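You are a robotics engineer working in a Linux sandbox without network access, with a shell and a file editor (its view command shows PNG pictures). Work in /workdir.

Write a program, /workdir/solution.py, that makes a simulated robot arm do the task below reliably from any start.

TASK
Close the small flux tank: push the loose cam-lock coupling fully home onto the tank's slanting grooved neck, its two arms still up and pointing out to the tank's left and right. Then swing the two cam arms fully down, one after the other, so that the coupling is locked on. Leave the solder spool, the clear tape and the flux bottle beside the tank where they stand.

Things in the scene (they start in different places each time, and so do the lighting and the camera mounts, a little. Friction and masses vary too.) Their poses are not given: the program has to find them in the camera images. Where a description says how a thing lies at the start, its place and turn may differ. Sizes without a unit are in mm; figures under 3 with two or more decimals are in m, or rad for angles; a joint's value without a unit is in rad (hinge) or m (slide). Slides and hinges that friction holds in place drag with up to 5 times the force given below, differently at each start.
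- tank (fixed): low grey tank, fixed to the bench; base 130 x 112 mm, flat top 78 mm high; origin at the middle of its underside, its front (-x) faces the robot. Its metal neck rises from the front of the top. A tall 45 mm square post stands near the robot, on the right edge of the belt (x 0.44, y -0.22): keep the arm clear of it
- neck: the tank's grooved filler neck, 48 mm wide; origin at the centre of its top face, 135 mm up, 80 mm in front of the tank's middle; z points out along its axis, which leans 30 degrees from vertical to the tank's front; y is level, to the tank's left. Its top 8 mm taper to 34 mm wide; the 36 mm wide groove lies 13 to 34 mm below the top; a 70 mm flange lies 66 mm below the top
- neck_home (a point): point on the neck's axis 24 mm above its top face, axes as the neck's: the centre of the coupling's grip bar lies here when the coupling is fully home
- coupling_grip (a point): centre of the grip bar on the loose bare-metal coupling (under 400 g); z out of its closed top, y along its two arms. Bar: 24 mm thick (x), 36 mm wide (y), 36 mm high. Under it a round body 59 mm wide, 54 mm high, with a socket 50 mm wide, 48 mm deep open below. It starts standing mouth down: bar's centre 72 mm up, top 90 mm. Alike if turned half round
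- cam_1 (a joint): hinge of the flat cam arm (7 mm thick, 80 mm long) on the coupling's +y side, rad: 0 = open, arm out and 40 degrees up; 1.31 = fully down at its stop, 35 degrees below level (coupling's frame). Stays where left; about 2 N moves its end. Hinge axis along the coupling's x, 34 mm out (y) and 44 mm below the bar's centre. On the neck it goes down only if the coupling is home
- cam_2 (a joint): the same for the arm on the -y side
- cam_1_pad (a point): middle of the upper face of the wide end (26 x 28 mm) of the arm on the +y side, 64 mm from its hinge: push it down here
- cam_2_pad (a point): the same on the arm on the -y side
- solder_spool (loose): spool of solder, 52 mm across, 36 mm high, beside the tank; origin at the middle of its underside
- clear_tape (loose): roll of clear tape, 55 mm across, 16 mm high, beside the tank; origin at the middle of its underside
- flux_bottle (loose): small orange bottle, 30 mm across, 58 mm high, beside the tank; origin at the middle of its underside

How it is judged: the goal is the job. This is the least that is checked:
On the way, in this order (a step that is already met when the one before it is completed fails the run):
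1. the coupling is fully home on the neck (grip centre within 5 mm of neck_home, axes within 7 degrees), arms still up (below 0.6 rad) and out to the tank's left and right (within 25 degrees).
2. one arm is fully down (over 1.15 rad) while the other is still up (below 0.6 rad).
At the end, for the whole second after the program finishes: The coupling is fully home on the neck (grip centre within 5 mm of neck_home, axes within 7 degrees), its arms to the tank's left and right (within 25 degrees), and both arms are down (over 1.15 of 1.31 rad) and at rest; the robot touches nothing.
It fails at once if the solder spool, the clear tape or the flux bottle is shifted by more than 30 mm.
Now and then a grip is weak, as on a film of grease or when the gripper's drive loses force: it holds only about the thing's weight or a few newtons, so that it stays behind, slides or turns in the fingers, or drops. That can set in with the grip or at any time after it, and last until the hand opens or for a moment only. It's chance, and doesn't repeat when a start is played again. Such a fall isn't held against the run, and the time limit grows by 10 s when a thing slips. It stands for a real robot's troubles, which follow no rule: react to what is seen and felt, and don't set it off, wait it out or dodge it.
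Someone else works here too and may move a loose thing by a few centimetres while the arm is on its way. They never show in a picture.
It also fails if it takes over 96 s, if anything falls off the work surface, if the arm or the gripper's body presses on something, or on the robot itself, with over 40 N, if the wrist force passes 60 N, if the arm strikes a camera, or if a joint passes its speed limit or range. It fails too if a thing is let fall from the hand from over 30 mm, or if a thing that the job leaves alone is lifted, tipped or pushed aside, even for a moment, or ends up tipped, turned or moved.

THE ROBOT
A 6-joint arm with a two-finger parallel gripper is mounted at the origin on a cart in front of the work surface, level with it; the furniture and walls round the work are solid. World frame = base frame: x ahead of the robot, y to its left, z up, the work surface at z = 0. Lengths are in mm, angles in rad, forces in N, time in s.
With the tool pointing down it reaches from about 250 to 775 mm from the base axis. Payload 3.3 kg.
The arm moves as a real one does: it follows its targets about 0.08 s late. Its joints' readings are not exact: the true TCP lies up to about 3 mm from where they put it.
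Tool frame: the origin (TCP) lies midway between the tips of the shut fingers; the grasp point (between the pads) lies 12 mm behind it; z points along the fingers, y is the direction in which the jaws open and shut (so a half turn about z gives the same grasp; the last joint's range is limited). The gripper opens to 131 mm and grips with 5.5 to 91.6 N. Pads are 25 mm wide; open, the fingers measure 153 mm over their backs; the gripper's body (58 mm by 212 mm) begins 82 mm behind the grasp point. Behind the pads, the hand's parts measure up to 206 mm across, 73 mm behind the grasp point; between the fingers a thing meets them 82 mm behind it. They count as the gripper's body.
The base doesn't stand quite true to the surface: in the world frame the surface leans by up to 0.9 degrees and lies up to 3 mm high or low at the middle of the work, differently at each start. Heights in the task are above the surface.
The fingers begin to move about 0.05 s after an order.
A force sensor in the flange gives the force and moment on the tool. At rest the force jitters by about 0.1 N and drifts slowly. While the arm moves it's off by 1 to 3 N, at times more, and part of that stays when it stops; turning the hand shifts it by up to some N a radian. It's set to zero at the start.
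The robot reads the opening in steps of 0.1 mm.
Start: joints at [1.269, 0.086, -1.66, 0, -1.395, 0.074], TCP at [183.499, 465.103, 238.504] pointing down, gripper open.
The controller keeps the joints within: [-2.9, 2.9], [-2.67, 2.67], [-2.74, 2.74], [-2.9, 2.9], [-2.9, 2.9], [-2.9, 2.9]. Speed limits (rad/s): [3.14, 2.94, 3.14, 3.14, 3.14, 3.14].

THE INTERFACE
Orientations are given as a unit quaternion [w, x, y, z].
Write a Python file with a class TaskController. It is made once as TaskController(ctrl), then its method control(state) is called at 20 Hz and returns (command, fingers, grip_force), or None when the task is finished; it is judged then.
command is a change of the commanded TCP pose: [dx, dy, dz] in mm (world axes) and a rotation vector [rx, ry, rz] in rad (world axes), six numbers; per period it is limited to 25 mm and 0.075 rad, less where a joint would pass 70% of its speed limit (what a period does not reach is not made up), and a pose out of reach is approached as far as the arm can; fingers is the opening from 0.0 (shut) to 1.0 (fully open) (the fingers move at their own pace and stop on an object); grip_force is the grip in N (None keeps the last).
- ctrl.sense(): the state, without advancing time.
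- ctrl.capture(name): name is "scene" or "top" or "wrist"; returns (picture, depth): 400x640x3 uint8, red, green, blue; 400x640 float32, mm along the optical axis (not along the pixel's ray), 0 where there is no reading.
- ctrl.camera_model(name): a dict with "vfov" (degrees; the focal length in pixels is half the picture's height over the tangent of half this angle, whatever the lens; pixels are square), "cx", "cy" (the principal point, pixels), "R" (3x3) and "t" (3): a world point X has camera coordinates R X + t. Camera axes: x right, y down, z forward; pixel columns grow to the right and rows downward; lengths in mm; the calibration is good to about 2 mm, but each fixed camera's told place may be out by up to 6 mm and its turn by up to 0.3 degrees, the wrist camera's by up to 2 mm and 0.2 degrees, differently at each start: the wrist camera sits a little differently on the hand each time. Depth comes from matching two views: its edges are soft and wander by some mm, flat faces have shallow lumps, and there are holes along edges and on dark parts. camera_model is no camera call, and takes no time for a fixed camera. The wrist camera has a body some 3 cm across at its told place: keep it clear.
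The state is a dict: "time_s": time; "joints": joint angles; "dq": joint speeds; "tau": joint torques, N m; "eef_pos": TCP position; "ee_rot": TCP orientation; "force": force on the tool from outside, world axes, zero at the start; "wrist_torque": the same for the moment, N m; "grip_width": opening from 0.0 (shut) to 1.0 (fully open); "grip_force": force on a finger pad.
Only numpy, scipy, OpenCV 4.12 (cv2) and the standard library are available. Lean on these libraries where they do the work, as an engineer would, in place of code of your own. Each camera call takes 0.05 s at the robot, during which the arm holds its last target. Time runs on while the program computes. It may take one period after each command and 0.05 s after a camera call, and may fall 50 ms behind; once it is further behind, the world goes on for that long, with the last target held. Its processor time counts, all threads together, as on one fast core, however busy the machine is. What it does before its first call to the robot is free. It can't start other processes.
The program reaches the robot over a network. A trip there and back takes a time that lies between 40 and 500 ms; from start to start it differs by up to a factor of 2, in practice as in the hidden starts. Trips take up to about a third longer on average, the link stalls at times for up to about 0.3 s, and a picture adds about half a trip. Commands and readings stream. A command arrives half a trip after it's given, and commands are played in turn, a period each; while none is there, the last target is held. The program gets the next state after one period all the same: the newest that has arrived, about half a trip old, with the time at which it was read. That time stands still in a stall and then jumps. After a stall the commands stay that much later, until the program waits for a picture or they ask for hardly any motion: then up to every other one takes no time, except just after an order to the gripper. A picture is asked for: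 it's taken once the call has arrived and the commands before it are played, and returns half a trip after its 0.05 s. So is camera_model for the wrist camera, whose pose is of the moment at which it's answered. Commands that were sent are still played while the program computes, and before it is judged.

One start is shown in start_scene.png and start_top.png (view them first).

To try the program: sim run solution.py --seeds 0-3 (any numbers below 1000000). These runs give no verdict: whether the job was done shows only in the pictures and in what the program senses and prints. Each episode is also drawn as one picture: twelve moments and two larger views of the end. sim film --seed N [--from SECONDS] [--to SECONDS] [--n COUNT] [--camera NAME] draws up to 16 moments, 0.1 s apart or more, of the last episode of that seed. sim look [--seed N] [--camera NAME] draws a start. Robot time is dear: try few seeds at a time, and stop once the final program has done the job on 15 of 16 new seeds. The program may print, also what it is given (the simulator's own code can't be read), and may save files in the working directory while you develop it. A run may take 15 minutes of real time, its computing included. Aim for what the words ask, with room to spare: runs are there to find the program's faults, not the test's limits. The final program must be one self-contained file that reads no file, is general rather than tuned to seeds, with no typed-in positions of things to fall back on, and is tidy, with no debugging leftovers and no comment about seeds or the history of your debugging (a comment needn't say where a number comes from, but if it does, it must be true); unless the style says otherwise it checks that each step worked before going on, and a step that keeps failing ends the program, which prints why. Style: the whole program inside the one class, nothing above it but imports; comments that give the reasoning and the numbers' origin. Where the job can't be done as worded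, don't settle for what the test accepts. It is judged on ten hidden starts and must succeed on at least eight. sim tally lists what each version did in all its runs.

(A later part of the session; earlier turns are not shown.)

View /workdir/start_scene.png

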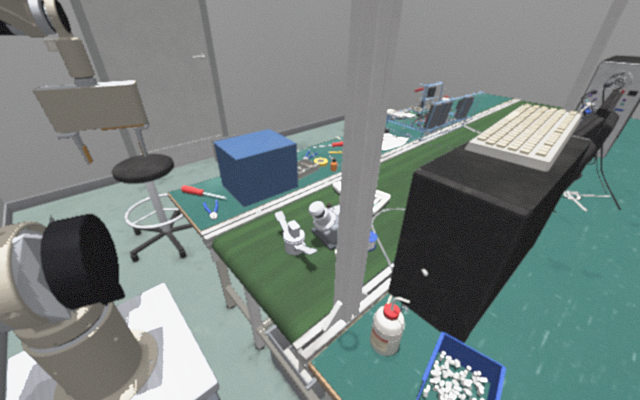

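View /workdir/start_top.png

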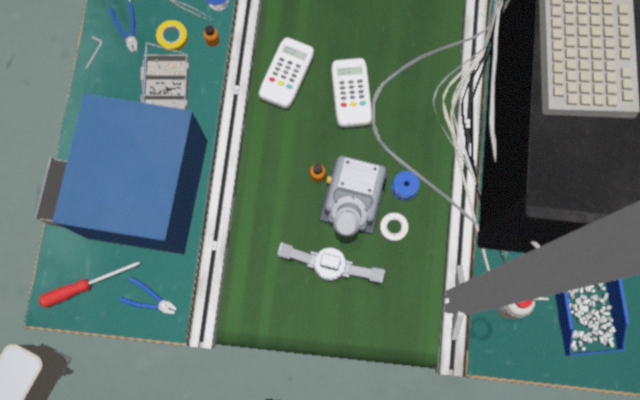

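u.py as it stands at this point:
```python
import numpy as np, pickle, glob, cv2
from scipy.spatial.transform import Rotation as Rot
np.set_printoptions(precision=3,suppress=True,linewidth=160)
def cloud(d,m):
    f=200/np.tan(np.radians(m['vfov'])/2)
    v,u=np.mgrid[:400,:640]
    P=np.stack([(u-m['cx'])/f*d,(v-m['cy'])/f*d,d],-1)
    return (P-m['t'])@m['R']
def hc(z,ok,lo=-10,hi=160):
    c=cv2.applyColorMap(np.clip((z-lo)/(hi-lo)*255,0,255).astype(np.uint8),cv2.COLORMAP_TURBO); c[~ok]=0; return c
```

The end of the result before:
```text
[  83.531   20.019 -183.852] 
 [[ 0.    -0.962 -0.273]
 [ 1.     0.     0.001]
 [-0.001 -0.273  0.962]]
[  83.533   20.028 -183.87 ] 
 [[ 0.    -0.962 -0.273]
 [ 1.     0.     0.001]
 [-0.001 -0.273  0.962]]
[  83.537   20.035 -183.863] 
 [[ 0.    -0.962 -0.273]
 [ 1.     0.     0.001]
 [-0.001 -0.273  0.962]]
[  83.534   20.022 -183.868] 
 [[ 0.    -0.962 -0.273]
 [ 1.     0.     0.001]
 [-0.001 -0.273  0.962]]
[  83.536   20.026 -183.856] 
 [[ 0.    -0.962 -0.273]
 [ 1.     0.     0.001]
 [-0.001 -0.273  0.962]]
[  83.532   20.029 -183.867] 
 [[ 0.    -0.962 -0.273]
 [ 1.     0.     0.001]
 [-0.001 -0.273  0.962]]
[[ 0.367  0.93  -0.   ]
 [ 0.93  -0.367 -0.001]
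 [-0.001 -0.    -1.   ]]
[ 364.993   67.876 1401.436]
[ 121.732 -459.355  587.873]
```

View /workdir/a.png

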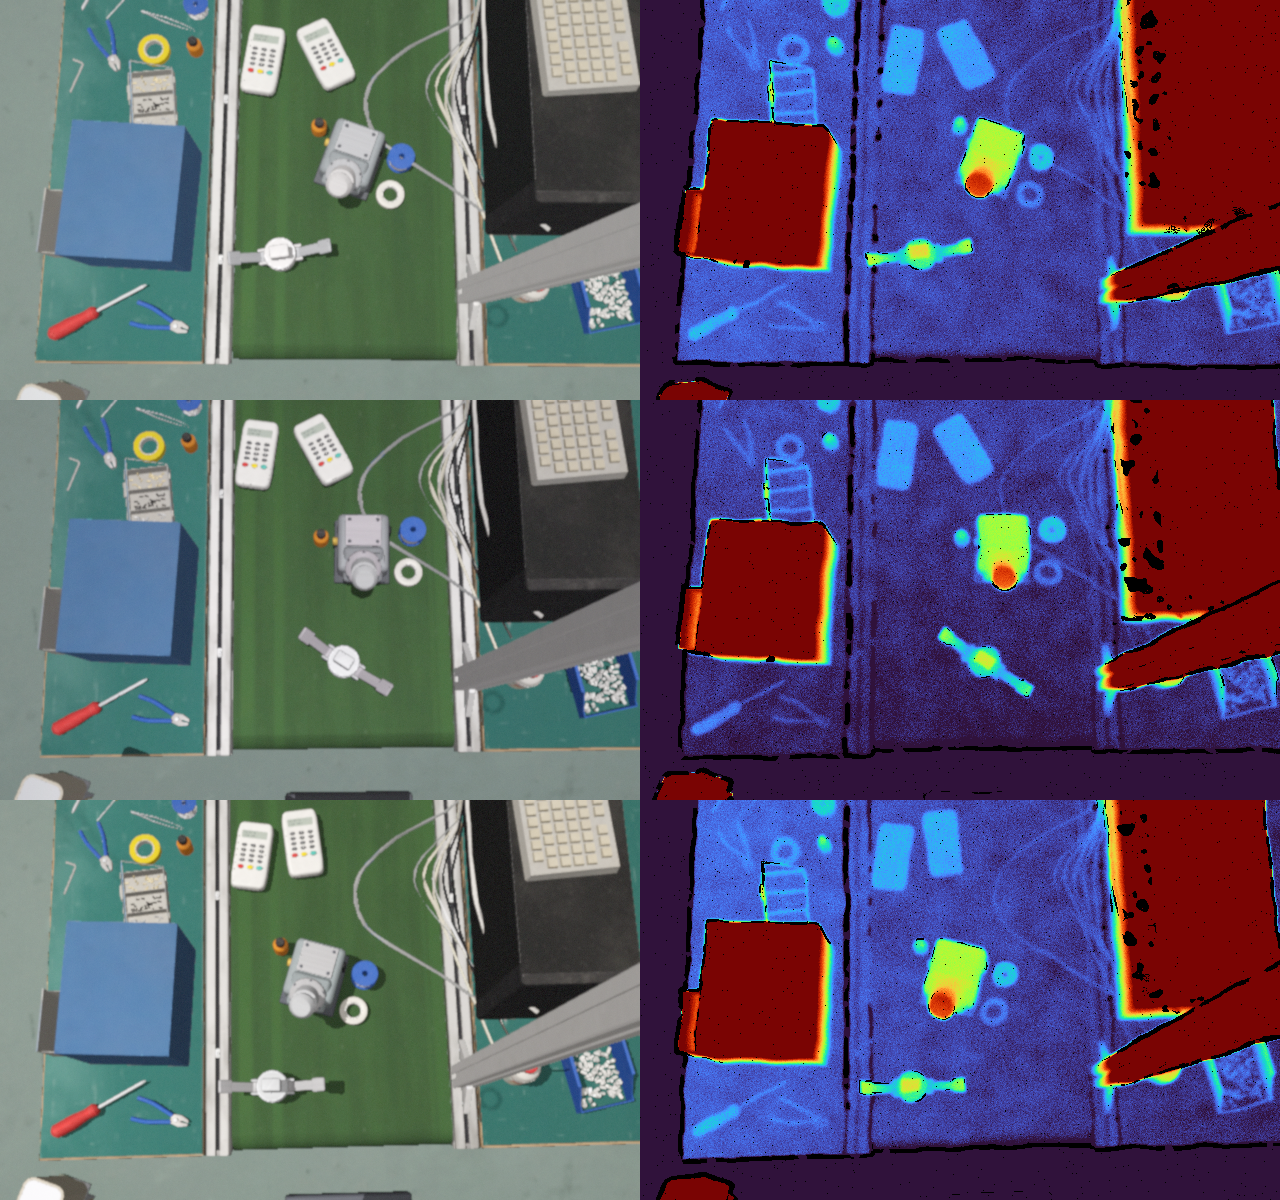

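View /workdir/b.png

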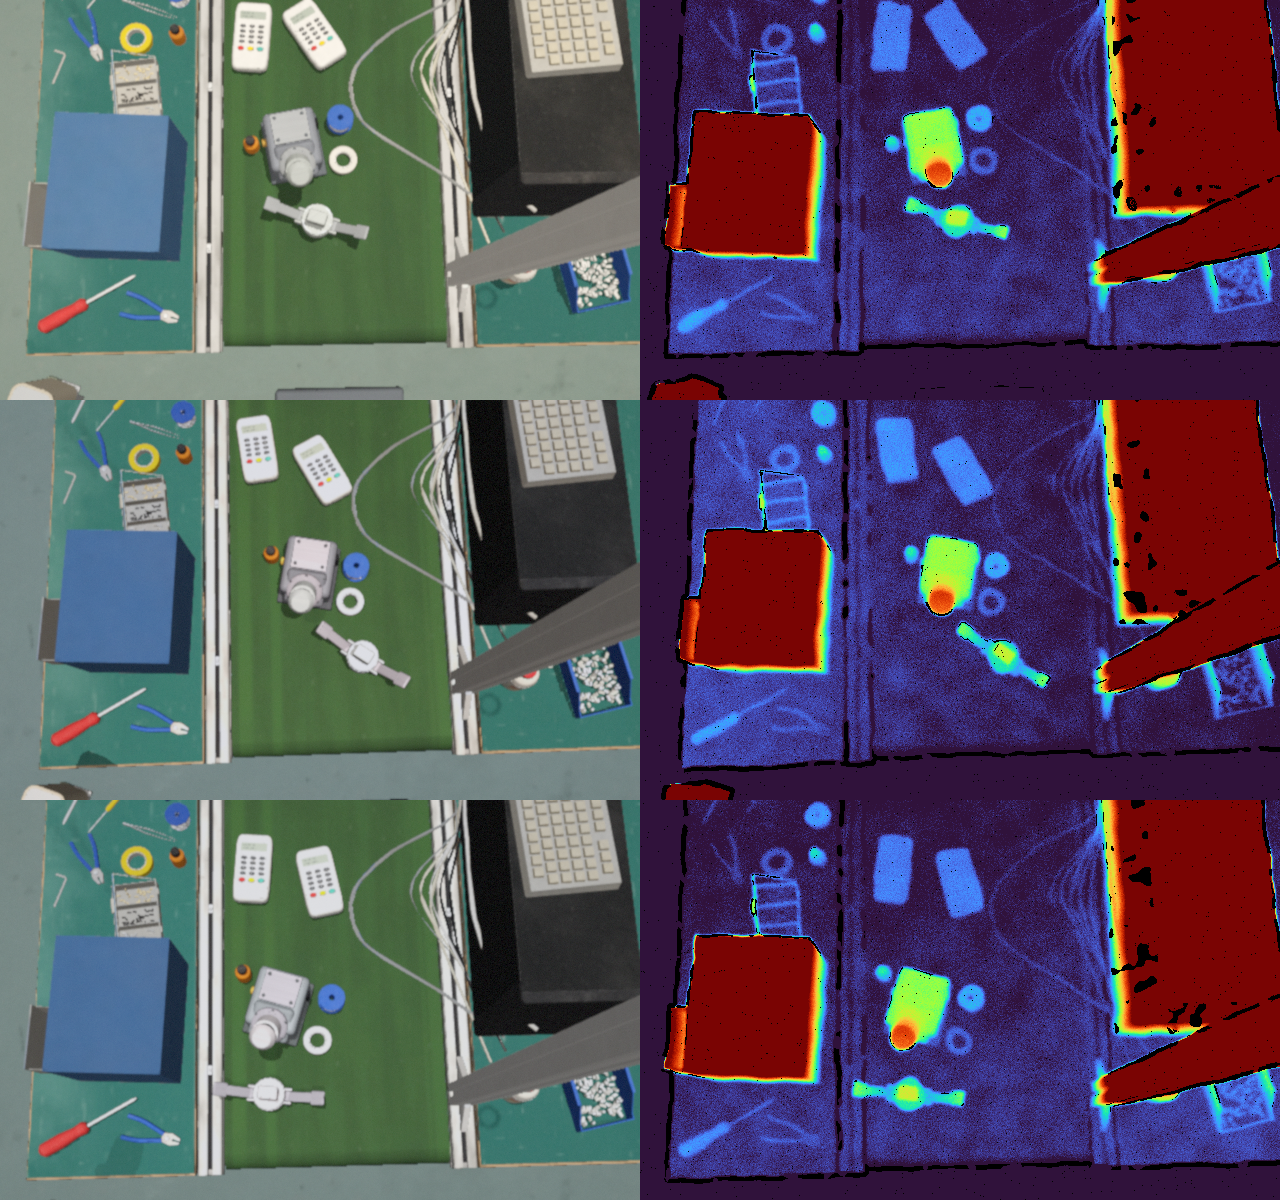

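```bash
cd /workdir; cat > v2.py <<'E'
from u import *
from scipy import ndimage as ni
for f in sorted(glob.glob('d/p*.pkl')):
    o=pickle.load(open(f,'rb'));(im,d),m=o['top'];P=cloud(d,m)
    L,n=ni.label((P[...,2]>38)&(d>0))
    print(f, m['t'])
    for i in range(1,n+1):
        Q=P[L==i]
        if len(Q)>100: print(len(Q),Q.mean(0),np.percentile(Q,.5,0),np.percentile(Q,99.5,0))
E
python3 v2.py
cat > probe2.py <<'E'
import numpy as np, pickle, time, os
from scipy.spatial.transform import Rotation as Rot
from scipy import ndimage as ni
def cloud(d,m):
    f=200/np.tan(np.radians(m['vfov'])/2)
    v,u=np.mgrid[:400,:640]
    P=np.stack([(u-m['cx'])/f*d,(v-m['cy'])/f*d,d],-1)
    return (P-m['t'])@m['R']
class TaskController:
    def __init__(s, ctrl):
        s.c=ctrl; s.g=s.run(); s.f=1.; s.F=40; s.out={}; s.log=[]
    def control(s, st):
        s.st=st; r=next(s.g,None); s.log.append((st,s.p.copy())); return r
    def hold(s,n):
        for i in range(n): yield np.zeros(6),s.f,s.F
    def move(s,p,R,v=250):
        d=p-s.p; r=(R*s.R.inv()).as_rotvec()
        n=int(max(np.linalg.norm(d)/v,np.linalg.norm(r)/.8,.4)*20)+1
        u=np.linspace(0,1,n+1); u=np.diff(3*u*u-2*u**3)
        for k in u:
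            s.p=s.p+d*k
            yield np.r_[d*k,r*k],s.f,s.F
        s.R=R
    def snap(s,k,n='wrist'):
        yield from s.hold(10)
        s.out[k]=(s.c.capture(n),s.c.camera_model(n),s.c.sense()); print(k,s.st['time_s'],s.st['joints'].round(2),(s.st['eef_pos']-s.p).round(2),s.st['force'].round(2),s.st['grip_width']*131,s.st['grip_force'])
    def run(s):
        s.p=s.st['eef_pos'].copy(); s.R=Rot.from_quat(s.st['ee_rot'],scalar_first=True)
        yield from s.snap('top','top')
        (im,d),m,_=s.out['top'];P=cloud(d,m)
        L,n=ni.label((P[...,2]>30)&(d>0))
        for i in range(1,n+1):
            Q=P[L==i]
            if len(Q)>500 and abs(Q[:,1].mean())<200 and Q[:,0].mean()>300:
                h=np.percentile(Q[:,2],99)
                if 120<h<160: N=Q[Q[:,2]>h-22].mean(0); T=Q[abs(Q[:,2]-78)<10].mean(0); ty=np.arctan2(*(T-N)[1::-1]);N[2]=135
                elif 70<h<110: C=Q.mean(0); a=np.linalg.svd(Q[:,:2]-C[:2],full_matrices=False)[2][0]; a*=np.sign(a[1]); cy=np.arctan2(-a[0],a[1]);C[2]=72
        print(N,ty,C,cy)
        Rn=Rot.from_euler('ZY',[ty,-np.pi/6]); Rc=Rot.from_euler('Z',cy)
        G=Rot.from_matrix([[0,1,0],[1,0,0],[0,0,-1]]); G2=Rot.from_matrix(np.diag([1,-1,-1]))
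        ax=Rn.apply([0,0,1])
        yield from s.move(np.array([380,200,300.]),Rn*G2)
        yield from s.move(N+ax*70,Rn*G2)
        yield from s.snap('n0')
        yield from s.move(N+ax*70,Rn*G)
        yield from s.snap('n1')
        yield from s.move(N+ax*20,Rn*G)
        yield from s.snap('n2')
        yield from s.move(N+ax*70,Rn*G)
        yield from s.move(C+[0,0,110],Rc*G)
        s.f=.5
        yield from s.snap('c0')
        yield from s.move(C+[0,0,35],Rc*G)
        yield from s.snap('c1')
        yield from s.move(C+[0,0,-8],Rc*G,60)
        s.f=0
        yield from s.hold(20)
        yield from s.snap('c2')
        yield from s.move(C+[0,0,140],Rc*G,100)
        yield from s.snap('c3')
        yield from s.move(N+ax*85,Rn*G,100)
        yield from s.snap('c4')
        yield from s.snap('s','scene')
        s.out['log']=s.log
        pickle.dump(s.out,open(f'/workdir/d/q{int(N[0])}.pkl','wb'))
E
sim run probe2.py --seeds 0; ls d pics
```

```text
d/p1799187732692228391.pkl [  72.311  614.709 1313.166]
41560 [ 660.011 -290.495  350.528] [ 420.099 -425.757   43.27 ] [ 980.717 -195.933  793.977]
150 [936.373 330.111  49.317] [924.478 318.023  38.346] [953.996 344.268  64.173]
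19922 [595.972 415.176 180.521] [479.567 312.569  42.465] [816.24  558.56  203.267]
114 [768.206  76.719  49.222] [757.073  66.719  38.295] [782.984  86.612  64.125]
3455 [690.579  16.674  85.82 ] [611.239 -45.187  40.543] [769.503  72.365 144.599]
1462 [509.566 149.093  62.144] [484.324  54.932  38.437] [538.857 249.04   97.364]
127 [ 459.588 -523.29    50.192] [ 429.647 -528.293   38.754] [ 478.487 -510.71    75.435]
178 [ 427.998 -423.546   50.131] [ 396.779 -435.236   38.306] [ 453.702 -401.531   88.714]
180 [ 429.965 -320.71    80.05 ] [ 423.82  -357.668   39.447] [ 439.57  -292.322  138.687]
983 [279.756 434.71  401.82 ] [258.17  408.914  88.896] [289.727 568.313 447.104]
d/p1799187732922973180.pkl [  69.301  592.831 1328.587]
32040 [ 699.495 -319.924  307.826] [ 545.941 -440.252   44.836] [ 965.77  -246.173  376.836]
3379 [688.759 -22.352  80.346] [605.36  -75.222  39.298] [764.569  26.061 138.985]
18689 [586.96  411.692 173.789] [472.724 308.708  43.238] [723.493 553.991 194.746]
8649 [ 428.736 -216.513  570.763] [ 406.091 -532.533   40.081] [ 466.815 -199.291  845.165]
257 [517.472  82.323  55.909] [499.196  59.436  38.338] [538.057 103.671  76.142]
682 [472.766  17.912  60.61 ] [449.216 -11.194  38.314] [501.199  46.372  91.139]
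218 [425.416 -52.224  48.878] [408.328 -71.283  38.137] [443.422 -29.869  62.635]
156 [ 426.138 -324.441   77.591] [ 420.481 -354.438   41.082] [ 433.057 -296.527  155.031]
1631 [267.93  427.32  409.405] [241.697 402.772 129.779] [284.993 521.421 446.046]
d/p1799187733085209974.pkl [  79.925  595.899 1337.372]
191 [1021.787  337.46    41.622] [1004.838  316.33    38.037] [1036.832  358.572   48.849]
40536 [ 639.562 -293.262  366.871] [ 418.695 -519.201   41.718] [ 959.367 -195.834  852.446]
115 [936.791 334.411  50.011] [926.715 324.063  38.376] [954.419 347.086  68.157]
18838 [592.873 415.164 182.236] [481.227 315.877  42.69 ] [734.811 558.911 204.817]
3662 [636.435  73.307  85.576] [555.911  11.035  40.559] [717.739 129.665 145.835]
102 [712.237 138.633  50.064] [703.589 128.189  38.461] [724.363 150.449  63.603]
729 [432.103 159.203  63.739] [405.792 128.458  38.516] [460.541 191.091  94.426]
284 [432.576  83.238  55.873] [420.989  59.374  38.129] [445.998 121.398  76.528]
290 [431.517 232.599  59.303] [420.665 199.779  38.206] [445.12  260.482  81.674]
1305 [273.217 428.477 415.962] [249.495 408.924 248.75 ] [288.211 470.319 449.904]
d/p1799187733117079123.pkl [  67.64   580.792 1328.599]
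41330 [ 637.372 -284.058  361.932] [ 417.201 -427.951   45.202] [ 927.276 -187.33   831.78 ]
3545 [681.543 106.52   79.036] [599.841  54.148  40.004] [759.15  161.468 137.361]
19613 [588.701 424.22  173.615] [474.749 322.219  43.028] [722.452 567.734 194.422]
253 [568.324 139.607  52.716] [556.825 111.607  38.239] [585.46  161.364  67.288]
751 [539.53   64.834  60.877] [513.362  35.122  38.493] [569.228  96.465  88.763]
226 [519.372 -10.41   54.979] [505.868 -31.473  38.203] [530.873  17.833  73.264]
197 [ 442.545 -516.793   49.508] [ 414.719 -528.914   38.27 ] [ 468.815 -501.231   77.465]
144 [ 422.791 -414.785   48.389] [ 393.655 -425.799   38.054] [ 447.299 -395.517   87.894]
1106 [269.492 435.485 401.94 ] [244.318 413.435 206.839] [279.977 549.023 443.412]
d/p1799187740425293879.pkl [  81.403  601.724 1331.527]
40363 [ 643.057 -293.439  364.844] [ 414.838 -512.259   41.907] [ 961.88  -197.111  849.909]
110 [817.806 448.516  61.262] [786.319 440.724  38.19 ] [849.941 462.802  86.643]
18619 [588.922 413.742 176.097] [477.1   310.858  42.906] [724.073 556.098 197.864]
3482 [654.959  79.903  80.231] [571.387  21.33   39.36 ] [732.928 133.36  138.51 ]
253 [538.201  45.028  53.323] [519.873  22.29   38.32 ] [559.071  64.525  69.778]
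713 [490.923 -19.329  59.814] [463.615 -47.897  38.333] [521.288   7.736  88.09 ]
191 [446.943 -85.29   53.479] [ 431.676 -104.478   38.444] [462.884 -65.265  70.197]
290 [ 429.02  -319.461   76.724] [ 418.808 -350.19    39.835] [ 442.447 -292.377  141.919]
865 [276.311 431.86  405.48 ] [262.986 408.667 186.178] [287.116 555.166 441.744]
d/p1799187740557096440.pkl [  71.384  616.342 1310.297]
44107 [ 649.632 -291.454  357.645] [ 412.24  -517.656   42.946] [ 972.288 -190.372  830.355]
19883 [588.597 418.615 171.997] [472.867 315.514  42.304] [737.463 562.246 192.17 ]
3669 [601.855 135.948  79.161] [523.234  76.361  40.621] [679.8   191.022 136.92 ]
791 [441.164 153.91   61.655] [414.427 123.936  38.669] [472.135 186.364  91.053]
282 [452.394 237.216  54.689] [441.318 208.716  38.419] [469.031 259.444  69.795]
172 [ 414.564 -419.582   49.815] [ 386.041 -432.368   38.463] [ 441.008 -406.353   74.568]
265 [432.388  73.395  51.796] [419.944  52.446  38.088] [445.119 104.747  67.261]
139 [ 418.214 -316.514   78.571] [ 413.528 -346.967   40.224] [ 425.551 -290.333  135.281]
seed 0: ran (23.6 s, 0.2 s of it while the program computed)
  peaks (forces smoothed over 0.04 s; joint_speed as a share of its limit): {'wrist_N': 4.26, 'joint_speed': 0.4}
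  printed:
    top 0.4 [ 1.27  0.09 -1.66  0.   -1.4   0.07] [-0.01 -0.   -0.01] [0.07 0.1  0.09] 130.98601921024547 0.0
    [629.61022627  39.43946596 135.        ] -0.35408659554404154 [509.4663429  151.29650597  72.        ] 0.1412622712907894
    n0 4.65 [ 0.32  0.02 -1.98 -0.46 -0.78  0.95] [-0.96 -1.13 -0.57] [ 3.19 -5.14  2.21] 130.98601921024547 0.0
    n1 7.7083 [ 0.32  0.02 -1.98 -0.46 -0.78 -0.62] [0.06 0.63 0.61] [ 0.19 -0.15 -0.6 ] 130.98601921024547 0.0
    n2 9.2 [ 0.29  0.12 -1.97 -0.5  -0.68 -0.6 ] [-0.27 -0.1  -1.73] [-0.04 -0.41 -0.53] 130.98601921024547 0.0
    c0 11.6333 [ 0.36  0.2  -1.66  0.   -1.29 -1.35] [-0.19 -0.19  0.83] [-2.49 -0.31  0.2 ] 86.56905016008538 0.0
    c1 13.1083 [ 0.36  0.27 -1.74  0.   -1.13 -1.35] [-0.09  0.02 -0.7 ] [-2.39 -0.07 -0.06] 65.55592315901815 0.0
    c2 15.8917 [ 0.36  0.32 -1.78  0.   -1.04 -1.35] [-0.17  0.41 -0.18] [-2.04  0.27  0.23] 23.781323372465312 39.998509883880615
    c3 18.475 [ 0.36  0.18 -1.61  0.   -1.35 -1.35] [0.11 0.56 0.58] [-2.55 -0.34 -3.88] 23.781323372465312 39.9975711107254
    c4 20.825 [ 0.33 -0.01 -1.97 -0.45 -0.81 -0.63] [-0.1  -0.14  0.92] [-0.14 -0.   -3.78] 23.781323372465312 39.99769449234009
    s 21.85 [ 0.33 -0.01 -1.97 -0.45 -0.81 -0.63] [0.23 0.   1.09] [ 0.01  0.27 -3.75] 23.781323372465312 39.9978893995285
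seed 0 drawn, picture: /workdir/pics/film_7_0.png
1 run
d:
p1799187732692228391.pkl
p1799187732922973180.pkl
p1799187733085209974.pkl
p1799187733117079123.pkl
p1799187740425293879.pkl
p1799187740557096440.pkl
q629.pkl

pics:
film_7_0.png
```

```bash
cd /workdir; cat > v3.py <<'E'
from u import *
o=pickle.load(open('d/q629.pkl','rb'))
rows=[]
for k in ['n0','n1','n2','c0','c1','c2','c3','c4']:
    (im,d),m,st=o[k];P=cloud(d,m); print(k,d[d>0].min())
    rows.append(np.hstack([im[...,::-1],hc(P[...,2],d>0,hi=160 if k<'c3' or k>'d' else 260)]))
cv2.imwrite('a.png',np.vstack(rows[:4]));cv2.imwrite('b.png',np.vstack(rows[4:]))
for st,p in o['log'][::3]: print(round(st['time_s'],2),p,st['eef_pos']-p,st['force'],st['wrist_torque'],round(st['grip_width']*131,1))
E
python3 v3.py
```

View /workdir/a.png

View /workdir/b.png

View /workdir/pics/film_7_0.png

```text
n0 60.85828
n1 60.36934
n2 60.571823
c0 61.06061
c1 60.6979
c2 60.56264
c3 60.932243
c4 60.65147
0.0 [183.4   464.905 238.084] [0. 0. 0.] [0. 0. 0.] [-0.    -0.001  0.001] 131.0
0.06 [183.4   464.905 238.084] [-0.004 -0.005 -0.02 ] [0.06  0.039 0.02 ] [ 0.002 -0.006  0.01 ] 131.0
0.2 [183.4   464.905 238.084] [-0.023 -0.01  -0.028] [-0.247 -0.073 -0.294] [0.002 0.013 0.002] 131.0
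0.36 [183.4   464.905 238.084] [-0.    -0.012 -0.014] [ 0.027 -0.437  0.001] [-0.002 -0.01  -0.002] 131.0
1.07 [186.404 460.858 239.03 ] [-3.01   4.034 -0.973] [0.    0.063 0.075] [-0.009  0.001 -0.001] 131.0
1.21 [194.799 449.546 241.674] [-11.405  15.354  -3.595] [-0.053 -0.097 -0.053] [-0.005 -0.     0.001] 131.0
1.35 [207.661 432.215 245.725] [-24.001  31.465  -7.448] [-0.789  0.972 -0.721] [0.049 0.059 0.01 ] 131.0
1.5 [224.066 410.111 250.891] [-33.439  44.174 -10.711] [ 0.151  1.611 -0.326] [ 0.043  0.041 -0.001] 131.0
1.67 [243.09  384.478 256.882] [-39.31   51.981 -12.163] [ 0.986 -0.089  0.095] [0.023 0.08  0.012] 131.0
1.82 [263.808 356.562 263.407] [-43.247  57.227 -13.259] [1.041 0.334 0.48 ] [-0.025  0.107  0.004] 131.0
1.97 [285.296 327.608 270.174] [-47.088  62.376 -14.311] [ 2.765 -1.397  0.145] [-0.045  0.153 -0.011] 131.0
2.12 [306.63  298.861 276.893] [-46.765  61.965 -14.053] [ 1.07  -0.646  0.952] [-0.06   0.219 -0.015] 131.0
2.27 [326.886 271.568 283.273] [-46.77   61.99  -13.955] [ 2.355 -0.866  2.002] [-0.065  0.275 -0.031] 131.0
2.42 [345.139 246.973 289.021] [-43.564  57.752 -12.857] [ 3.364 -2.102  1.288] [-0.048  0.328 -0.05 ] 131.0
2.55 [360.466 226.321 293.848] [-40.363  54.206 -11.839] [ 3.054 -3.112  1.519] [-0.038  0.344 -0.06 ] 131.0
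2.72 [371.942 210.858 297.462] [-30.426  42.54   -8.782] [ 3.868 -1.936  0.391] [-0.015  0.409 -0.098] 131.0
2.88 [378.642 201.83  299.572] [-19.939  29.792  -5.588] [ 3.922 -5.032  1.923] [ 0.015  0.411 -0.097] 131.0
3.02 [381.194 199.183 299.425] [-10.925  16.858  -1.925] [ 2.784 -6.781  3.362] [ 0.034  0.438 -0.12 ] 131.0
3.17 [397.39  188.094 291.627] [-19.407  17.373   8.421] [ 3.131 -5.167  1.603] [ 0.043  0.449 -0.11 ] 131.0
3.32 [428.017 167.124 276.88 ] [-47.391  33.484  23.825] [ 2.832 -4.642  2.477] [ 0.173  0.511 -0.065] 131.0
3.47 [467.304 140.225 257.964] [-74.457  51.062  38.685] [ 1.655 -3.939  3.063] [ 0.157  0.536 -0.074] 131.0
3.62 [509.477 111.35  237.658] [-87.871  60.168  46.502] [ 1.875 -5.009  1.471] [ 0.101  0.502 -0.114] 131.0
3.77 [548.764  84.451 218.742] [-89.563  60.589  46.732] [ 3.398 -5.431  3.621] [ 0.107  0.455 -0.101] 131.0
3.92 [579.392  63.481 203.995] [-80.6    50.938  37.665] [ 3.591 -5.077  0.556] [ 0.091  0.491 -0.113] 131.0
4.04 [595.588  52.392 196.197] [-63.081  38.671  28.87 ] [ 3.432 -5.481  3.236] [ 0.077  0.442 -0.109] 131.0
4.22 [596.782  51.575 195.622] [-25.437  12.566   9.93 ] [ 4.542 -6.909  2.868] [ 0.058  0.411 -0.128] 131.0
4.37 [596.782  51.575 195.622] [-5.949 -0.642 -0.113] [ 3.59  -5.963  0.989] [ 0.021  0.422 -0.14 ] 131.0
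4.52 [596.782  51.575 195.622] [-1.348 -1.514 -0.886] [ 3.086 -5.1    1.974] [ 0.1    0.469 -0.102] 131.0
4.65 [596.782  51.575 195.622] [-0.955 -1.125 -0.57 ] [ 3.19  -5.144  2.211] [ 0.092  0.475 -0.115] 131.0
5.36 [596.782  51.575 195.622] [ 0.146 -0.371  0.613] [ 2.894 -5.214  2.512] [ 0.067  0.474 -0.122] 131.0
5.52 [596.782  51.575 195.622] [0.118 0.021 0.625] [ 2.73  -5.722  2.515] [ 0.079  0.465 -0.114] 131.0
5.64 [596.782  51.575 195.622] [0.12  0.154 0.647] [ 2.683 -5.099  2.044] [ 0.081  0.477 -0.121] 131.0
5.82 [596.782  51.575 195.622] [0.113 0.164 0.633] [ 3.34  -4.907  2.33 ] [ 0.1    0.483 -0.11 ] 131.0
5.94 [596.782  51.575 195.622] [0.118 0.155 0.646] [ 3.969 -4.293  2.267] [ 0.092  0.488 -0.098] 131.0
6.11 [596.782  51.575 195.622] [0.048 0.251 0.552] [ 3.3   -3.38   2.174] [ 0.124  0.482 -0.078] 131.0
6.26 [596.782  51.575 195.622] [0.026 0.286 0.531] [ 2.087 -3.5    1.934] [ 0.139  0.483 -0.072] 131.0
6.41 [596.782  51.575 195.622] [0.005 0.323 0.496] [ 2.563 -2.28   1.241] [ 0.168  0.5   -0.048] 131.0
6.56 [596.782  51.575 195.622] [-0.033  0.373  0.476] [ 0.904 -2.844  0.751] [ 0.173  0.52  -0.03 ] 131.0
6.7 [596.782  51.575 195.622] [-0.073  0.423  0.408] [ 3.331 -1.111  1.294] [ 0.202  0.514 -0.016] 131.0
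6.86 [596.782  51.575 195.622] [-0.113  0.443  0.385] [ 1.652 -0.805  1.134] [0.199 0.55  0.004] 131.0
7.01 [596.782  51.575 195.622] [-0.128  0.492  0.348] [ 0.757 -0.726  0.283] [0.205 0.586 0.   ] 131.0
7.17 [596.782  51.575 195.622] [-0.142  0.536  0.354] [0.603 0.584 0.853] [0.211 0.589 0.006] 131.0
7.31 [596.782  51.575 195.622] [-0.119  0.558  0.374] [ 0.412 -0.252 -0.589] [0.19  0.612 0.001] 131.0
7.46 [596.782  51.575 195.622] [0.058 0.637 0.599] [-0.034 -0.058 -0.545] [ 0.203  0.615 -0.003] 131.0
7.61 [596.782  51.575 195.622] [0.055 0.613 0.599] [ 0.313 -0.077 -0.679] [0.214 0.611 0.005] 131.0
8.31 [599.741  50.481 190.157] [-2.748  1.834  6.13 ] [ 0.271 -0.112 -0.574] [0.211 0.599 0.005] 131.0
8.46 [610.452  46.522 170.378] [-13.458   5.79   25.908] [ 0.486  0.053 -0.687] [0.217 0.595 0.01 ] 131.0
8.62 [619.426  43.204 153.805] [-18.809   9.76   38.243] [-0.3   -0.866  0.297] [0.247 0.598 0.015] 131.0
8.77 [620.231  42.907 152.321] [-9.707  5.453 19.906] [ 1.716 -0.033 -0.474] [0.199 0.581 0.005] 131.0
8.9 [620.231  42.907 152.321] [-2.999  1.147  1.631] [ 0.514 -1.015 -1.991] [ 0.21   0.624 -0.009] 131.0
9.05 [620.231  42.907 152.321] [-0.677 -0.194 -2.634] [-0.592 -0.514 -0.87 ] [ 0.226  0.649 -0.001] 131.0
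9.2 [619.426  43.204 153.805] [ 0.537 -0.399 -3.219] [-0.041 -0.407 -0.533] [0.217 0.607 0.002] 131.0
9.95 [610.452  46.522 170.378] [ 10.019  -3.66  -17.518] [ 0.104 -0.189 -0.487] [0.219 0.607 0.016] 131.0
10.1 [599.741  50.481 190.157] [ 21.024  -7.478 -35.471] [ 1.394 -0.041 -1.561] [0.253 0.587 0.009] 131.0
10.24 [596.003  52.464 195.5  ] [ 18.046  -7.65  -26.466] [-0.911  0.962 -0.842] [0.222 0.609 0.004] 131.0
10.39 [585.762  64.16  193.903] [ 18.005 -14.206  -1.834] [-0.059  0.563 -0.299] [0.228 0.591 0.002] 131.0
10.56 [567.437  85.089 191.044] [ 29.171 -32.196   8.138] [ 0.781 -0.473 -1.036] [ 0.205  0.611 -0.019] 131.0
10.7 [545.878 109.712 187.68 ] [ 38.749 -47.902   7.122] [ 1.207 -1.514  0.69 ] [ 0.136  0.554 -0.031] 131.0
10.85 [525.935 132.488 184.569] [ 41.756 -50.18    8.776] [-1.387 -1.764 -1.474] [ 0.098  0.456 -0.03 ] 131.0
11.0 [512.461 147.877 182.467] [ 35.643 -42.427   8.325] [-1.064 -0.837 -1.082] [0.032 0.356 0.002] 131.0
11.14 [509.466 151.297 182.   ] [ 19.79  -23.399   5.742] [-3.412  0.069  0.254] [0.037 0.246 0.008] 131.0
11.3 [509.466 151.297 182.   ] [ 4.657 -5.307  2.488] [-3.059 -0.334  0.374] [0.067 0.155 0.011] 131.0
11.43 [509.466 151.297 182.   ] [ 0.344 -0.03   0.94 ] [-2.039  0.28  -0.791] [0.037 0.082 0.005] 128.3
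11.59 [509.466 151.297 182.   ] [-0.149 -0.165  0.836] [-2.328 -0.022  0.127] [-0.02   0.074 -0.001] 96.1
12.27 [509.466 151.297 162.556] [ 0.093  0.113 19.869] [-2.37  -0.546 -0.249] [ 0.005  0.072 -0.   ] 65.6
12.43 [509.466 151.297 126.444] [ 0.085  0.108 55.813] [-2.349  0.146 -0.149] [-0.022  0.073 -0.005] 65.6
12.57 [509.466 151.297 107.   ] [ 2.985  1.195 62.657] [-2.113  2.148  2.242] [ 0.015  0.042 -0.001] 65.6
12.72 [509.466 151.297 107.   ] [ 1.16   0.5   25.336] [-3.412 -0.937 -1.209] [0.004 0.087 0.008] 65.6
12.87 [509.466 151.297 107.   ] [-1.079 -0.345  0.475] [-3.139 -0.383 -2.095] [-0.016  0.11   0.009] 65.6
13.03 [509.466 151.297 107.   ] [-0.306 -0.057 -0.701] [-2.357 -0.652  0.186] [-0.002  0.063  0.014] 65.6
13.69 [509.466 151.297 104.911] [0.104 0.377 2.539] [-2.626  0.005  0.123] [-0.01   0.085  0.006] 65.6
13.84 [509.466 151.297  95.852] [ 0.089  0.375 11.595] [-2.744 -0.264 -0.213] [-0.015  0.08  -0.007] 65.6
13.98 [509.466 151.297  83.353] [ 0.516  0.513 23.558] [-3.087 -0.119  0.785] [-0.005  0.101  0.013] 65.6
14.12 [509.466 151.297  71.543] [ 1.425  0.856 30.647] [-2.521  0.294  0.997] [0.007 0.08  0.006] 65.6
14.29 [509.466 151.297  64.548] [ 0.321  0.586 21.94 ] [-2.343  0.405  0.292] [0.006 0.093 0.009] 65.6
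14.43 [509.466 151.297  64.   ] [-0.29   0.339  9.599] [-2.64  -0.073 -1.251] [-0.004  0.078  0.01 ] 65.6
14.59 [509.466 151.297  64.   ] [-0.438  0.28   0.914] [-2.427  0.101 -0.905] [-0.014  0.087  0.005] 65.6
14.74 [509.466 151.297  64.   ] [-0.325  0.327 -0.166] [-2.422 -0.076 -0.289] [-0.001  0.07   0.006] 51.1
14.89 [509.466 151.297  64.   ] [-0.189  0.397 -0.187] [-2.257  0.173 -1.275] [0.037 0.103 0.001] 23.8
15.03 [509.466 151.297  64.   ] [-0.181  0.395 -0.185] [-2.204  0.268  0.26 ] [ 0.103  0.047 -0.003] 23.8
15.18 [509.466 151.297  64.   ] [-0.171  0.393 -0.191] [-2.242  0.492  0.215] [0.097 0.051 0.006] 23.8
15.33 [509.466 151.297  64.   ] [-0.192  0.39  -0.206] [-2.031  0.436  0.199] [ 0.107  0.061 -0.007] 23.8
15.5 [509.466 151.297  64.   ] [-0.173  0.384 -0.183] [-1.951  0.162  0.058] [0.095 0.056 0.002] 23.8
15.65 [509.466 151.297  64.   ] [-0.179  0.38  -0.188] [-2.012  0.163  0.182] [0.105 0.059 0.001] 23.8
15.78 [509.466 151.297  64.   ] [-0.174  0.403 -0.18 ] [-1.941  0.353  0.197] [ 0.088  0.048 -0.   ] 23.8
16.53 [509.466 151.297  65.886] [-0.187  0.381 -2.094] [-2.369  0.289  0.34 ] [0.097 0.054 0.002] 23.8
16.68 [509.466 151.297  74.963] [ -0.18    0.394 -11.15 ] [-2.079  0.349  0.267] [0.102 0.062 0.014] 23.8
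16.83 [509.466 151.297  89.96 ] [  0.075   0.492 -25.404] [-2.351  0.094 -4.011] [0.02  0.097 0.007] 23.8
16.96 [509.466 151.297 109.102] [ -1.317  -0.032 -39.179] [-3.285 -0.833 -4.759] [-0.016  0.155  0.008] 23.8
17.13 [509.466 151.297 130.611] [ -0.261   0.365 -42.917] [-2.569  0.346 -2.743] [0.015 0.075 0.004] 23.8
17.28 [509.466 151.297 152.712] [  0.127   0.525 -45.448] [-2.776  0.322 -3.858] [ 0.023  0.072 -0.001] 23.8
17.43 [509.466 151.297 173.63 ] [  0.119   0.531 -44.899] [-3.015 -0.429 -5.087] [ 0.009  0.092 -0.   ] 23.8
17.57 [509.466 151.297 191.587] [  0.205   0.57  -43.075] [-2.809  2.101 -5.47 ] [0.013 0.084 0.012] 23.8
17.73 [509.466 151.297 204.808] [  0.235   0.605 -32.575] [-3.299  0.354 -3.82 ] [0.003 0.092 0.008] 23.8
17.89 [509.466 151.297 211.518] [  0.227   0.593 -20.151] [-1.9    1.302 -3.565] [0.029 0.071 0.02 ] 23.8
18.04 [509.466 151.297 212.   ] [ 0.23   0.603 -7.19 ] [-2.52  -0.014 -3.083] [ 0.016  0.067 -0.   ] 23.8
18.18 [509.466 151.297 212.   ] [ 0.228  0.609 -0.538] [-2.497 -0.223 -3.772] [ 0.001  0.084 -0.003] 23.8
18.33 [509.466 151.297 212.   ] [0.118 0.56  0.585] [-2.549 -0.485 -4.155] [-0.001  0.088  0.013] 23.8
18.48 [509.813 150.877 211.985] [-0.241  0.983  0.59 ] [-2.549 -0.342 -3.881] [ 0.005  0.095 -0.   ] 23.8
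19.17 [514.582 145.108 211.784] [-4.932  6.593  0.823] [-2.457 -0.119 -4.023] [0.003 0.083 0.01 ] 23.8
19.32 [523.79  133.968 211.396] [-14.035  17.385   1.274] [-3.049 -0.065 -4.873] [0.056 0.108 0.01 ] 23.8
19.48 [535.959 119.247 210.882] [-21.304  27.264   2.213] [-2.866  0.528 -3.921] [ 0.113  0.119 -0.   ] 23.8
19.62 [549.607 102.736 210.306] [-27.035  32.873   2.094] [-2.548  1.32  -3.817] [ 0.077  0.291 -0.003] 23.8
19.77 [563.255  86.225 209.73 ] [-29.606  35.828   2.54 ] [-1.962 -0.074 -3.341] [0.101 0.4   0.01 ] 23.8
19.93 [575.423  71.504 209.217] [-27.744  33.148   2.66 ] [-2.155 -0.133 -3.261] [ 0.147  0.553 -0.002] 23.8
20.07 [584.631  60.365 208.828] [-23.469  27.523   2.513] [-0.346  0.465 -4.917] [ 0.209  0.709 -0.002] 23.8
20.23 [589.4    54.596 208.627] [-16.038  18.112   2.097] [-1.585  0.162 -4.185] [0.25  0.843 0.007] 23.8
20.38 [589.747  54.176 208.612] [-6.499  6.199  1.39 ] [ 0.31  -0.072 -4.02 ] [ 0.306  0.91  -0.004] 23.8
20.52 [589.747  54.176 208.612] [-1.818  0.287  0.843] [-0.44  -0.405 -3.879] [ 0.327  0.944 -0.02 ] 23.8
20.68 [589.747  54.176 208.612] [-0.401 -0.351  0.781] [ 0.278  0.281 -4.321] [0.403 0.99  0.016] 23.8
20.82 [589.747  54.176 208.612] [-0.101 -0.137  0.923] [-0.142 -0.004 -3.78 ] [0.382 0.989 0.008] 23.8
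21.51 [589.747  54.176 208.612] [ 0.23  -0.022  1.098] [-0.262  0.412 -3.819] [0.379 0.998 0.01 ] 23.8
21.65 [589.747  54.176 208.612] [ 0.231 -0.019  1.088] [-0.036  0.531 -3.759] [0.377 1.003 0.008] 23.8
21.79 [589.747  54.176 208.612] [ 0.244 -0.006  1.094] [-0.056  0.414 -3.862] [0.379 0.995 0.022] 23.8
```

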